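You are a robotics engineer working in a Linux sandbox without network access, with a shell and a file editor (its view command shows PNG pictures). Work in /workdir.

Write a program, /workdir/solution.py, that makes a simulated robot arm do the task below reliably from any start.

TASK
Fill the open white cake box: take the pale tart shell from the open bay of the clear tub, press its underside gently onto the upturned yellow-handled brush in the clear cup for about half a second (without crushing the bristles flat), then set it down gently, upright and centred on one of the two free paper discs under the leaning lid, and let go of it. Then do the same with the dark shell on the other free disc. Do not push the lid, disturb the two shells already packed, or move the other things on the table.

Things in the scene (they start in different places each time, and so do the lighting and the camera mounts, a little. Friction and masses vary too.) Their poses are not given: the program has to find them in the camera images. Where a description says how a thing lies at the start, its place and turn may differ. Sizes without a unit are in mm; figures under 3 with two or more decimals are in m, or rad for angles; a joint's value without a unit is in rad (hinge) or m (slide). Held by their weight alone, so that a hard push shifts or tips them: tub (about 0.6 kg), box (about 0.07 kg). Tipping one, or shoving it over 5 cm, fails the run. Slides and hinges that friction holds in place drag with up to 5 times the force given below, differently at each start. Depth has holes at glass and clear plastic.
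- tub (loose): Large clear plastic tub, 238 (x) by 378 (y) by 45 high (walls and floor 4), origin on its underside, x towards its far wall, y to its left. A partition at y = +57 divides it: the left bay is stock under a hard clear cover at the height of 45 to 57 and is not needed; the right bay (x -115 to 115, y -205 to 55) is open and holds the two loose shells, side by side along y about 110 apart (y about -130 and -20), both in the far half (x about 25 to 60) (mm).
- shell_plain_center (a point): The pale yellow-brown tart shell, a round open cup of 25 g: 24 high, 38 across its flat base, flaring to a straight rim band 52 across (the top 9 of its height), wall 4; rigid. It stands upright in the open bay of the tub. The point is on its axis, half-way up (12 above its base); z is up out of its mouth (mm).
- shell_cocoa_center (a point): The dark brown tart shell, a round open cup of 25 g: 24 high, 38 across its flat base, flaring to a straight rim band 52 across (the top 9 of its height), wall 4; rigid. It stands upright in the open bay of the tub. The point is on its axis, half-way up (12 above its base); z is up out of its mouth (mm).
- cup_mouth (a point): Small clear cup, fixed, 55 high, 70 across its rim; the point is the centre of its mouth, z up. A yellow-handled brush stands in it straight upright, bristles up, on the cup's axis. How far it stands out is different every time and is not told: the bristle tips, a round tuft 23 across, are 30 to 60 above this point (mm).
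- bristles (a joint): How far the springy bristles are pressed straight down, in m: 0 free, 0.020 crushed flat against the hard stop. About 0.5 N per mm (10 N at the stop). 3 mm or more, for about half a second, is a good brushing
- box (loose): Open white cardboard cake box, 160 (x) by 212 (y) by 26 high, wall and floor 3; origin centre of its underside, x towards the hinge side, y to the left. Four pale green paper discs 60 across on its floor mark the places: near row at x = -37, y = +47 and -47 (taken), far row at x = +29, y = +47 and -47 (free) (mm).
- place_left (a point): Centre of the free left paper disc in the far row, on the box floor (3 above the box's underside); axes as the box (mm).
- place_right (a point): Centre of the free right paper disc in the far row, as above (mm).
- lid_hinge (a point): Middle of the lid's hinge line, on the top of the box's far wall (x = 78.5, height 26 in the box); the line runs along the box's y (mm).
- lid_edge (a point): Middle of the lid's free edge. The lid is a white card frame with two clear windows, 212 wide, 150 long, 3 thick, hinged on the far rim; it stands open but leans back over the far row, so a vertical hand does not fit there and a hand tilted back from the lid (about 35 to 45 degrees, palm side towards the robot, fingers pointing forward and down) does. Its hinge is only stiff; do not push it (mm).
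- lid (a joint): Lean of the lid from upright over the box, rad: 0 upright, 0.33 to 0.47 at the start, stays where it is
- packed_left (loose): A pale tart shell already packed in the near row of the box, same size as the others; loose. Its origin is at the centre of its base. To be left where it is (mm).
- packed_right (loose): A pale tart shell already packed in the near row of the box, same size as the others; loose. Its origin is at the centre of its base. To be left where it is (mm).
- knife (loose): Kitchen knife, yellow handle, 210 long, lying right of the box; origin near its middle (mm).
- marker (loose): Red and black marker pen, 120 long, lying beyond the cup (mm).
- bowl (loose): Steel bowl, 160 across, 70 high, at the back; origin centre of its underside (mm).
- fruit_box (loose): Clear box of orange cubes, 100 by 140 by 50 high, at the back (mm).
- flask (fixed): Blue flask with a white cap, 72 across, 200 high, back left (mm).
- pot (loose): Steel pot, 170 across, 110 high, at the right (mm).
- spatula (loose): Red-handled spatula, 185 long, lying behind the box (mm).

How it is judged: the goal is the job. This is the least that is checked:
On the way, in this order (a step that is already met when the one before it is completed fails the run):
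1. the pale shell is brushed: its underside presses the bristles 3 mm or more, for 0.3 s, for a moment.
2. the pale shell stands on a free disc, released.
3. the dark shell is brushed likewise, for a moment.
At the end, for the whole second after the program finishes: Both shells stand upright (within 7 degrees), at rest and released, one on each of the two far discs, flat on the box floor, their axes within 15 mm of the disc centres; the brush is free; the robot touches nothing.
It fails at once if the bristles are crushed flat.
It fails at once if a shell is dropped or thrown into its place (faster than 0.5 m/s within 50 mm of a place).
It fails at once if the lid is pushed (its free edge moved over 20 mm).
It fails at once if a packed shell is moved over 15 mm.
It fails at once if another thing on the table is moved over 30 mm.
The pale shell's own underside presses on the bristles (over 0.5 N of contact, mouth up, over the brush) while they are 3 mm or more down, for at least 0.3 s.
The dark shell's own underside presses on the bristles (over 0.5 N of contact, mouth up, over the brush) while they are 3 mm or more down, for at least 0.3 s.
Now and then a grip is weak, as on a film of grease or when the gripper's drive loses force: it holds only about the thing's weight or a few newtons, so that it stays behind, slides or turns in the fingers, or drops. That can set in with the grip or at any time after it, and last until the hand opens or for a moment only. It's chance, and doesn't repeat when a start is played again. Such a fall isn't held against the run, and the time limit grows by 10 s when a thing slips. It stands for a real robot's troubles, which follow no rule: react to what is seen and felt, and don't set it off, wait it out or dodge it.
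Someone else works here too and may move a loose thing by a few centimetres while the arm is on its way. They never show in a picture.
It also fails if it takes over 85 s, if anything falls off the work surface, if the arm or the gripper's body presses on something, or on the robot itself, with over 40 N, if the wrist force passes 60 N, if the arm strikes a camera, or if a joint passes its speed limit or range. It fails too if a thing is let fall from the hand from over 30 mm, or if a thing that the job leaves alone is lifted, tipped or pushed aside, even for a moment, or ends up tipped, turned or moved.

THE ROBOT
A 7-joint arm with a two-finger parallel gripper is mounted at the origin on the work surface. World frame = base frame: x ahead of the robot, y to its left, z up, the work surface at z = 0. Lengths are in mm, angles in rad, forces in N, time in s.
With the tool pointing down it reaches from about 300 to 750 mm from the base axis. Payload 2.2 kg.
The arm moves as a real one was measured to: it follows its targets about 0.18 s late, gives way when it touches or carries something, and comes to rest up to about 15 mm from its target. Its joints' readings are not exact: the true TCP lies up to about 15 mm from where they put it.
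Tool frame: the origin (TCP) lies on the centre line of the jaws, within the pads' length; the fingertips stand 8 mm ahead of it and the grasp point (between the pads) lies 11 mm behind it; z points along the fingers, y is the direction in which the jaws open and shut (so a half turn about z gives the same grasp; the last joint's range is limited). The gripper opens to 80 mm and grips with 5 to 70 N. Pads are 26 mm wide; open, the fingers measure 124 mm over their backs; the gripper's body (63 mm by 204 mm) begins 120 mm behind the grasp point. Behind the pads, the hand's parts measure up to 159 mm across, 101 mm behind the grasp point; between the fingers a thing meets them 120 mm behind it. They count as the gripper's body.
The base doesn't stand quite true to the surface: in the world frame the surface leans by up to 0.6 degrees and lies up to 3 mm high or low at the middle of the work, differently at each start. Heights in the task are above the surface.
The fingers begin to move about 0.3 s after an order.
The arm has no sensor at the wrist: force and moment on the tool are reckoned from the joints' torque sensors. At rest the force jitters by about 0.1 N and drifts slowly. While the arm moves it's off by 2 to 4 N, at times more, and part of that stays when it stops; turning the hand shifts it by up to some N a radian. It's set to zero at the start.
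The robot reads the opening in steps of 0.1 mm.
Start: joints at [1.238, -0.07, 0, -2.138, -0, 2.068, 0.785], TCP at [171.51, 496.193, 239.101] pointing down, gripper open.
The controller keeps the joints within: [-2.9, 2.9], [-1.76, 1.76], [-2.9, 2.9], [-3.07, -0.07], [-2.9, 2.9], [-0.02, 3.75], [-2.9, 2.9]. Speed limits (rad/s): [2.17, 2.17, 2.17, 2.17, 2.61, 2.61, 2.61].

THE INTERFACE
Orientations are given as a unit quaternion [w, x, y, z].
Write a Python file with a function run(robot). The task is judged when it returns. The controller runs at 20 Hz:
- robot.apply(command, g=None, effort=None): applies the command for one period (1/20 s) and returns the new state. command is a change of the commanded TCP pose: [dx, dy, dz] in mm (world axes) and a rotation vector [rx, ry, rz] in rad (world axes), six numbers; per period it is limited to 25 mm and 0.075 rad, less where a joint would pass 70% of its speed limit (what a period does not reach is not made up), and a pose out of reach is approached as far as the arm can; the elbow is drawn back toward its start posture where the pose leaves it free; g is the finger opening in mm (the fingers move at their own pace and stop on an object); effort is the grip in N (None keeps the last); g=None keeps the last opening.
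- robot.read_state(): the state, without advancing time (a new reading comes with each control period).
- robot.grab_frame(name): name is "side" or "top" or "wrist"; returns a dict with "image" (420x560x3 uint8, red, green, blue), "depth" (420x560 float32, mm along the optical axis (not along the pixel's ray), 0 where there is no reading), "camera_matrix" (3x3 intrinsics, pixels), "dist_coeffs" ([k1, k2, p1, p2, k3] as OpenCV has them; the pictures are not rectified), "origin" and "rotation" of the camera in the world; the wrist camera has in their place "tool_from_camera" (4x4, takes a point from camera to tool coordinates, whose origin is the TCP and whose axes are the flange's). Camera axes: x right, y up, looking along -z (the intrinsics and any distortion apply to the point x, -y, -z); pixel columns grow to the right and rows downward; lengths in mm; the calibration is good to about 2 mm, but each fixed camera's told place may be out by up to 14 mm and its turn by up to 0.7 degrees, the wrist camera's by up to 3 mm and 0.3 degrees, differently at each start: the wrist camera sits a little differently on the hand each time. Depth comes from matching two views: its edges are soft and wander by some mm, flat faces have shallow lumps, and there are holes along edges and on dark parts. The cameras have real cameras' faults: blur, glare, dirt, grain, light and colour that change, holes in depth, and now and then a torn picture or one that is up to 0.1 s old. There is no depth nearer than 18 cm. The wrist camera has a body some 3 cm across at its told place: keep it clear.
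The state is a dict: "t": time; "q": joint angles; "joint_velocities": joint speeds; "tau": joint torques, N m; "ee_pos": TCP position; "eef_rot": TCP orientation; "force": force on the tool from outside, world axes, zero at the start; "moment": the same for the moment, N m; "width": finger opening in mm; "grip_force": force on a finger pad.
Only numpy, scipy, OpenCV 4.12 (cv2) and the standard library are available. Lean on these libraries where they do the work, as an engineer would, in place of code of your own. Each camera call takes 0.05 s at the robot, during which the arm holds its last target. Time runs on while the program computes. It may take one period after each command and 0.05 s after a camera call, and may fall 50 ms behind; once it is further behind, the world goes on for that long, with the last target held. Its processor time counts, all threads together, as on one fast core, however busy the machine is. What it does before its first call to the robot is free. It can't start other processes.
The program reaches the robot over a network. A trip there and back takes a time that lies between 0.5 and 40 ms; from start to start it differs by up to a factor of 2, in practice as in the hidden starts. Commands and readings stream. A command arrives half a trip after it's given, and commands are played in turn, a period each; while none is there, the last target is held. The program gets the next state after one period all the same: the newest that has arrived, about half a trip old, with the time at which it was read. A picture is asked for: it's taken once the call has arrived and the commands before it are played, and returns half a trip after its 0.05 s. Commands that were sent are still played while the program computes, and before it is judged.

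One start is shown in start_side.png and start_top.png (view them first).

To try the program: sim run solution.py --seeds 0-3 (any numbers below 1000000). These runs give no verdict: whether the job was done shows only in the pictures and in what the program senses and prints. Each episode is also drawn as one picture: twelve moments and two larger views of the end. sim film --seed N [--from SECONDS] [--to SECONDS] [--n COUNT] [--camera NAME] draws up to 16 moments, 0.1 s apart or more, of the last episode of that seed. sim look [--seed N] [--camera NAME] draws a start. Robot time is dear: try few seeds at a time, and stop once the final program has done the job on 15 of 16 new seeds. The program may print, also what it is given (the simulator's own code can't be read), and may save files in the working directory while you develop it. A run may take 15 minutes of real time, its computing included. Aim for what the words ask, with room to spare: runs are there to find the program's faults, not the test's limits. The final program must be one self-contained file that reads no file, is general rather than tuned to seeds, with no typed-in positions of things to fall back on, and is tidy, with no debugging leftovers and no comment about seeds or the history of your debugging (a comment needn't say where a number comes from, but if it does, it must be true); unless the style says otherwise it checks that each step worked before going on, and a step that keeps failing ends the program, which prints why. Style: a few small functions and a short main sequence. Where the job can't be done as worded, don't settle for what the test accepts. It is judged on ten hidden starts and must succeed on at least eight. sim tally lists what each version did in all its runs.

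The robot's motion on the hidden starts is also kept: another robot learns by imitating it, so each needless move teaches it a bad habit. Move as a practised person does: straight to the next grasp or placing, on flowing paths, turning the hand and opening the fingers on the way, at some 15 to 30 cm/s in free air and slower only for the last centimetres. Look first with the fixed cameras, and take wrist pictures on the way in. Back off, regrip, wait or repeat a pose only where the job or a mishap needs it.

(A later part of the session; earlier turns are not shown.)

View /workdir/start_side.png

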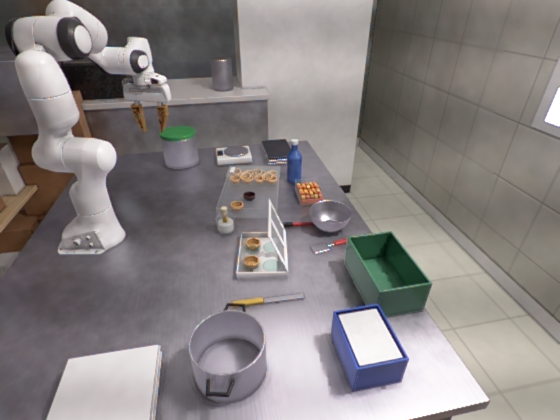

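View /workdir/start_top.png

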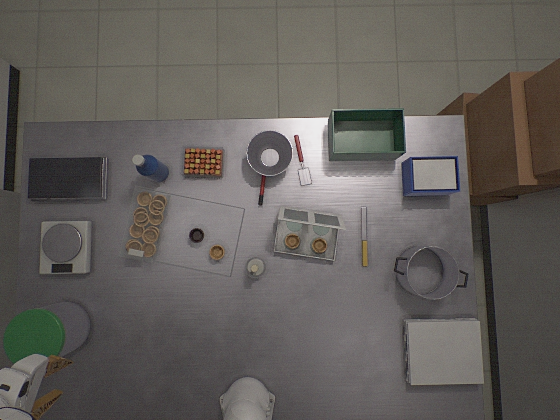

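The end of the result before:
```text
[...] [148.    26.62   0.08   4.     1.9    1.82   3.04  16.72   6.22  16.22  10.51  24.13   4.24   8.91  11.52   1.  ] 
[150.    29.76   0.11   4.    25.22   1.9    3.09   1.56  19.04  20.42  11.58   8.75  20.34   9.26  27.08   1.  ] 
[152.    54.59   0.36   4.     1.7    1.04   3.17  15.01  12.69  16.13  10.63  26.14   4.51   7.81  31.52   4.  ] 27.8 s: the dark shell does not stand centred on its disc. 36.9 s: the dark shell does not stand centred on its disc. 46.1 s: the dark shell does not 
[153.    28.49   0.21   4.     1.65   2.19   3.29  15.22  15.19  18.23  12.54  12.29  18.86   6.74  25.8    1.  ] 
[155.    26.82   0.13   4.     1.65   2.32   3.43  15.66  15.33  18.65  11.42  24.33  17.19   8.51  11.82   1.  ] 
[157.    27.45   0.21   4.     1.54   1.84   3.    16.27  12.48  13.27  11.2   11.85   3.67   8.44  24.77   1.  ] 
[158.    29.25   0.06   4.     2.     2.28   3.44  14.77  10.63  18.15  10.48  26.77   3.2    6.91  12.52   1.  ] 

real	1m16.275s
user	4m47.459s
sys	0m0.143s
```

```bash
cd /workdir; python3 - <<'E'
import sys;sys.path[:0]=['.','dev']
from ed import edit
s=open('solution.py').read()
a=s.index("def best_heading(");b=s.index("def detour(")
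s=s[:a]+'''def awkwardness(obstacles, hand, poses, room, less_slant=0.0):
    """Rates a set of poses: the first should slant from the radial direction, more so near the base."""
    poses = np.array(poses)
    easy = np.interp(np.hypot(*poses[0, :2]), (400, 680), np.radians((60, 32))) - less_slant
    crowding = (room - clearance(obstacles, hand, poses, room).min()) / (0.55 * room)
    return abs(poses[0, 3] - bearing(poses[0]) - easy) + crowding ** 2 + cramp(poses) / 30


def headings(point):
    """The headings at a point that keep the wrist bent to one and the same side."""
    return bearing(point) + np.radians(np.arange(30, 96, 5))


'''+s[b:]
a=s.index("def reach_brush(");b=s.index("def brush_shell(")
s=s[:a]+'''def plan_brushing(scene, name):
    """The heading at the brush, and how far to its left to look at it from."""
    obstacles, hand = scene.obstacles(name, brush=False), hand_points(SHELL_WIDTH, laden=True)
    tip, seen = scene.brush.value, scene.brush.sure

    def cost(choice):
        pose = grasp_pose(tip, choice[0])
        poses = [shifted(pose, -PRESS_DEPTH)]
        if not seen:
            poses += [shifted(pose, -30), shifted(pose, 18, LOOKOUT, choice[1]), shifted(pose, 0, LOOKOUT / 2, choice[1] / 2)]
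        return awkwardness(obstacles, hand, poses, 24 if seen else 34, less_slant=0.2) - choice[1] / 1000

    return min(product(headings(tip), [0] if seen else (0, 35, 70)), key=cost)


def reach_brush(arm, scene, name):
    """Brings the shell over the brush; the first time from behind, where the camera sees the tuft."""
    brush, (yaw, left) = scene.brush, plan_brushing(scene, name)

    def over(*offsets):
        return lambda: shifted(arm.carrying_pose(brush.value, yaw), *offsets)

    def look(view):
        watch_held(arm, view)
        brush.add(find_brush(view, brush.value))

    if brush.sure:
        travel(arm, scene, name, over(24), lambda view: watch_held(arm, view))
    else:
        surveyed = brush.value
        travel(arm, scene, name, over(18, LOOKOUT, left), look, look_within=110)
        if not any(arm.wait(over(*spot), lambda: brush.sure, 1.4, look) for spot in ((18, LOOKOUT, left), (70, 110, left))):
            raise Mishap("the brush is not to be seen")
        scene.shift_surveyed(brush.value - surveyed)
        arm.move(over(18, 8), NEAR)
    check_grip(arm, name)
    return over


'''+s[b:]
a=s.index("    released = arm.lead");b=s.index("# ---------------------------------------------------------------- mishaps")
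s=s[:a]+'''    scene.shells[name] = Estimate(scene.place_point(name))


def leave_box(arm, scene, name):
    """Backs out the way it came in, checking on the way that the shell stands on its disc."""
    shell, released = scene.shells[name], arm.lead
    outside, halfway, above = (lambda spot=spot: lead_in(released, *spot) for spot in ENTRY)

    def look(view):
        shell.add(find_shell(view, name, scene.place_point(name), 40, scene.packed_shells(), arm.width))

    arm.move(above, 100)
    arm.move(halfway, NEAR)
    arm.move(outside, 200, look)
    if not arm.wait(outside, lambda: scene.on_disc(name), 1.0, look):
        raise Mishap(f"the {name} shell is not seen centred on its disc")


'''+s[b:]
open('solution.py','w').write(s)
edit(('''def shifted(pose, up=0.0, back=0.0):
    return pose + np.r_[up * UP - back * ahead(pose[3]), 0, 0]''','''def shifted(pose, up=0.0, back=0.0, left=0.0):
    return pose + np.r_[up * UP - back * ahead(pose[3]) + left * ahead(pose[3] + np.pi / 2), 0, 0]'''),
("BUMP_FORCE = 20.0\n","LOOKOUT = 65.0                              # how far behind the brush the held shell no longer hides it\nBUMP_FORCE = 20.0\n"),
('''    if scene.in_box(shell.value):
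        yaw = scene.box.value[3]
    else:
        yaw = best_heading(scene.obstacles(name), hand_points(OPEN, laden=False),
                           lambda yaw: grasp_pose(shell.value, yaw), shell.value, easy_slant(shell.value))
''','''    yaw = plan_grasp(scene, name)
'''),
('''def pick(arm''','''def plan_grasp(scene, name):
    """The heading with which to grasp a shell."""
    base = scene.shells[name].value
    if scene.in_box(base):
        return scene.box.value[3]
    obstacles, hand = scene.obstacles(name), hand_points(OPEN, laden=False)
    return min(headings(base), key=lambda yaw: awkwardness(
        obstacles, hand, [backed_off(grasp_pose(base, yaw), distance) for distance in (0, 30, 60, 100)], 18))


def pick(arm'''),
('''    def in_box(''','''    def on_disc(self, name):
        seen = self.shells[name].last
        return seen is not None and np.hypot(*(seen - self.place_point(name))[:2]) < 9

    def shift_surveyed(self, error):
        """Corrects what only the top camera has seen by that camera's error in x and y."""
        for frame in [self.tub] + [thing.value for thing in (self.box, *self.shells.values()) if thing.last is None]:
            frame[:2] += error[:2]

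    def in_box('''),
('''                recover(arm, scene, name, mishap)
''','''                recover(arm, scene, name, mishap)
                if brushed and arm.held is None and scene.on_disc(name):
                    return
'''),("            check_placed(arm, scene, name)\n","            leave_box(arm, scene, name)\n"),
('''            pack(arm, scene, name)
''','''            pack(arm, scene, name)
            scene.filled.append(PLACES[name])
            del scene.shells[name]
'''))
edit(("'check_placed')","'leave_box')"),("'best_heading'","'plan_grasp','plan_brushing'"),fn='dev/rec_tail.py')
edit(("def vis(v,pt,x): return ((pt-v[0])@v[1])[0]>x","def vis(v,pt,x):\n        p=(pt-v[0])@v[1];return p[0]>12-.315*(p[2]-8)+x"),("vis(v,m.sh[n],-5)","vis(v,m.sh[n]+24*UP,15)"),
("m.tip*UP,15)","m.tip*UP,14 if abs(((m.cup+m.tip*UP-v[0])@v[1])[1])>40 else 28)"),
("abs(Q[:,2]).max(),Q[:,5].max()","abs(Q[:,2]).max(),tt[abs(Q[:,2]).argmax()]"),("or a[5]>1.7 ",""),("or a[8]<3 ",""),
("    for a,(_,o)","    print('q3>1.7',(A[:,5]>1.7).mean(),np.sort(A[A[:,5]>1.7,6]).round())\n    for a,(_,o)"),fn='dev/mock.py')
from solution import *
import glob,pickle
np.set_printoptions(suppress=True,precision=0)
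for fn in sorted(glob.glob('data/p*.pkl')):
    s=survey(View(pickle.load(open(fn,'rb'))['top'][0]),np.r_[171,496,240]);l=lambda p,f:((p-f[:3])@turn(f[3]))[:2]
    print(l(s.shells['pale'].value,s.tub),l(s.shells['dark'].value,s.tub),'cup in box',l(s.brush.value,s.box.value),'in tub',l(s.brush.value,s.tub),[round(np.hypot(*x.value[:2])) for x in s.shells.values()])
E
OMP_NUM_THREADS=1 OPENBLAS_NUM_THREADS=1 python3 dev/mock.py 160
```

```text
[ 32. -44.] [   6. -137.] cup in box [111. 210.] in tub [ 127. -440.] [491, 436]
[  13. -127.] [ 36. -36.] cup in box [ 15. 189.] in tub [ -87. -319.] [600, 647]
[  3. -14.] [  55. -137.] cup in box [  8. 268.] in tub [ -56. -291.] [525, 563]
[  37. -108.] [-53. -87.] cup in box [ 28. 230.] in tub [ 123. -327.] [512, 436]
[  60. -114.] [ 51. -23.] cup in box [ 67. 291.] in tub [ 201. -192.] [438, 457]
[-38. -34.] [ 59. -23.] cup in box [-12. 252.] in tub [ -44. -314.] [497, 587]
[ 63. -55.] [-50. -15.] cup in box [-24. 308.] in tub [  93. -344.] [523, 450]
[  38. -110.] [ 32. -10.] cup in box [-88. 220.] in tub [-172. -295.] [675, 689]
[  12. -114.] [-32. -37.] cup in box [ 96. 228.] in tub [ -67. -371.] [573, 553]
[-57. -31.] [  -1. -126.] cup in box [115. 307.] in tub [206. -38.] [437, 429]
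[ 31. -48.] [ -50. -105.] cup in box [ 37. 197.] in tub [ -52. -345.] [688, 589]
[-44. -98.] [ 60. -26.] cup in box [ 70. 226.] in tub [ 203. -260.] [449, 575]
seed T margin joint t q3 q6 | lid tub brush packed | times | lines
[[  0.    25.52   0.01   4.     1.4    0.38   1.89   6.11   0.94   8.2    8.4    2.97   2.8    4.84  11.22   1.  ]
 [  7.95  26.26   0.02   4.     1.6    0.48   1.95  13.14   2.    11.39   9.54  11.75   3.44   7.04  11.71   1.  ]
 [ 79.5   27.89   0.11   4.     7.13   1.12   3.15  15.64  13.51  15.63  11.38  15.12   4.74   8.08  13.61   1.  ]
 [151.05  29.89   0.38   4.    23.75   2.4   14.6   16.97  24.23  18.47  12.81  26.95  19.67  22.92  26.54   1.  ]
 [159.    31.23   0.49   4.    26.79   2.65  26.82  17.63  30.99  19.2   14.54  28.15  22.41  24.84  28.55   2.  ]]
q3>1.7 0.4125 [ 4.  4.  4.  4.  4.  4.  4.  4.  4.  4.  4.  4.  4.  4.  4.  4.  4.  4.  4.  4.  4.  4.  4.  4.  4.  4.  4.  5.  5.  5.  5.  5.  5.  5.  5.  5.  6.  6.  7.  7.  8.  8.  9. 11. 13. 13. 13. 14. 14.
 14. 14. 14. 14. 14. 14. 14. 14. 14. 15. 15. 15. 25. 26. 26. 26. 27.]
[ 1.   28.62  0.03  4.   24.23  0.98  2.29 16.97  5.67 15.79 11.02 26.14  4.07  7.91 12.62  1.  ] 
[ 2.   25.77  0.03  4.    6.98  1.79  4.52 14.86  4.06 14.67 12.83 24.94  3.57  7.91 11.92  1.  ] 
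[ 3.   28.06  0.03  4.    7.53  2.11  4.84 15.73  1.5  12.3  11.58 25.57  4.84  8.48 12.92  1.  ] 
[ 5.   28.64  0.04  4.    7.04  0.46 11.17 16.03  9.86 12.53 12.11 26.2  19.56  9.88 12.59  1.  ] 
[16.   28.61  0.02  4.   16.11  0.66 12.22 14.75  1.89 14.61 11.14 27.67 18.8   8.21 12.82  1.  ] 
[18.   27.76  0.01  4.    7.8   1.9   4.32 16.08  0.94 15.88 10.25 25.27  4.47 10.35 12.66  1.  ] 
[23.   26.54  0.03  4.    6.68  0.75  2.09 15.38 12.45 16.44 10.62 12.09  4.04 19.8  23.9   1.  ] 
[28.   30.87  0.4   4.    1.65  0.83  2.29 14.77  1.85 16.61 11.51 15.07  6.92 10.16 28.18  2.  ] 4.0 s: the pale shell is not where it was seen. Both shells are brushed and packed. 
[29.   26.82  0.04  4.    6.96  0.77  1.94 15.55 15.08 16.36 12.75 26.04  3.84  9.62 24.24  1.  ] 
[36.   28.43  0.04  4.    8.13  0.59  2.15 15.13 11.45 17.05 12.12 13.79 19.67 10.89 26.84  1.  ] 
[39.   28.95  0.02  4.    7.75  2.29 14.86 16.93  2.89 14.2  10.95 14.06 19.34  8.65 13.76  1.  ] 
[43.   27.12  0.04  4.    7.06  1.72  4.82 14.65 13.64 15.26 11.23 21.33 18.2   8.01 12.42  1.  ] 
[44.   31.09  0.42  4.   10.85  0.66  2.25 13.59 23.9  18.52 12.15 16.44 22.41 11.93 28.45  2.  ] 4.5 s: the pale shell is not where it was seen. Both shells are brushed and packed. 
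[45.   27.14  0.05  4.   15.46  1.88  4.64  6.11 11.43 15.24  9.94  2.97 17.7   7.71 24.31  1.  ] 
[48.   29.    0.04  4.    8.95  1.93  4.42 12.37 14.95 11.57  9.96 11.66  4.27 11.86 13.96  1.  ] 
[52.   27.75  0.03  4.    8.57  2.04  5.61 14.63  3.81 15.05 12.1  26.91  4.38  9.56 13.36  1.  ] 
[53.   27.67  0.02  4.    1.94  2.53 25.88 16.75 11.63 11.94  8.94 11.62  3.44  6.21 24.93  1.  ] 
[58.   27.99  0.04  4.    7.58  0.54 11.9  16.03 20.14 15.46 10.26 27.1  19.06  8.38 12.79  1.  ] 
[64.   28.22  0.01  4.    7.36  2.03  4.47 15.93 16.95 14.17 11.9  12.82  3.97 10.12 25.54  1.  ] 
[65.   26.72  0.01  4.    7.08  1.71  3.94 16.14 21.82 19.19 11.98 12.19  3.64  9.78 11.99  1.  ] 
[74.   28.66  0.01  4.    7.86  2.09  4.67 15.01  4.03 18.06 11.37 26.17  3.87 23.83 12.82  1.  ] 
[77.   27.52  0.01  4.    7.46  2.    4.47 15.15 15.31 12.91 10.6  24.94  3.87 10.12 12.42  1.  ] 
[78.   28.92  0.01  4.    7.16  1.98  4.24 15.54 23.17 15.81 11.55 26.44 19.4  23.53 12.82  1.  ] 
[82.   27.94  0.17  4.   23.45  1.3   2.4   8.33 11.55 16.17 10.78  9.68  3.67  7.38 25.3   1.  ] 
[86.   29.92  0.02  4.    9.59  2.06  6.78 15.56  2.63 15.29 12.52 15.17 20.74 12.43 14.97  2.  ] 4.2 s: the pale shell is not where it was seen. Both shells are brushed and packed. 
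[93.   29.33  0.01  4.    8.38  2.06  5.71 14.73 16.27 16.04 11.04 26.94 20.4  24.64 13.63  1.  ] 
[96.   26.52  0.02  4.    6.36  1.82  4.12 16.44  3.35 13.54 10.54 24.14  3.37  9.82 12.12  1.  ] 
[100.    31.23   0.07   4.    26.79   2.14  11.33  13.15  12.43  18.47  13.93  15.73   6.68  10.03  28.55   2.  ] 4.1 s: the pale shell is not where it was seen. Both shells are brushed and packed. 
[103.    29.89   0.02   4.    24.83   1.13   2.22  14.46  12.24  16.5   12.51  25.37   3.87   7.61  12.52   1.  ] 
[112.    28.24   0.02   4.     6.54   1.71   4.47  15.09   2.    14.03  10.76  12.39   3.24  23.4   25.6    1.  ] 
[113.    28.27   0.03   4.    11.07   2.19   8.61  14.53  20.4   17.93  13.42  25.74  18.8    7.41  13.22   1.  ] 
[114.    27.79   0.03   4.     1.8    1.67   4.09  14.49   3.61   8.2   11.37  25.3    3.64   6.84  11.75   1.  ] 
[122.    30.63   0.12   4.     9.05   1.88   6.68  16.49   6.81  10.65  11.03  28.15   6.28  10.29  14.8    2.  ] 3.8 s: the pale shell is not where it was seen. Both shells are brushed and packed. 
[124.    28.54   0.04   4.     7.09   0.58   2.2   16.9   14.75  15.71  11.55  13.09  18.96   8.08  12.89   1.  ] 
[127.    28.8    0.01   4.    16.39   2.03   8.49  14.8   17.14  14.24  12.68  26.07   4.17   7.14  12.85   1.  ] 
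[136.    26.79   0.02   4.     7.18   0.68   2.24  14.57  26.    17.01  12.11  12.19   4.24   9.78  24.1    1.  ] 
[140.    27.72   0.04   4.    10.21   2.24   8.01  15.3    2.95  16.66  10.62  12.42   3.94   6.81  24.93   1.  ] 
[141.    28.17   0.02   4.     6.58   1.69   4.27  15.9   13.89  15.3   12.1   12.42   3.97   9.72  12.22   1.  ] 
[146.    28.42   0.04   4.    24.03   0.69   2.19  14.12  17.55  16.54  12.99  27.44  18.66   7.78  12.59   1.  ] 
[149.    29.98   0.02   4.     8.32   0.52  12.66  15.4   14.22  18.48  11.14  14.23   4.04  24.84  27.34   1.  ]
```

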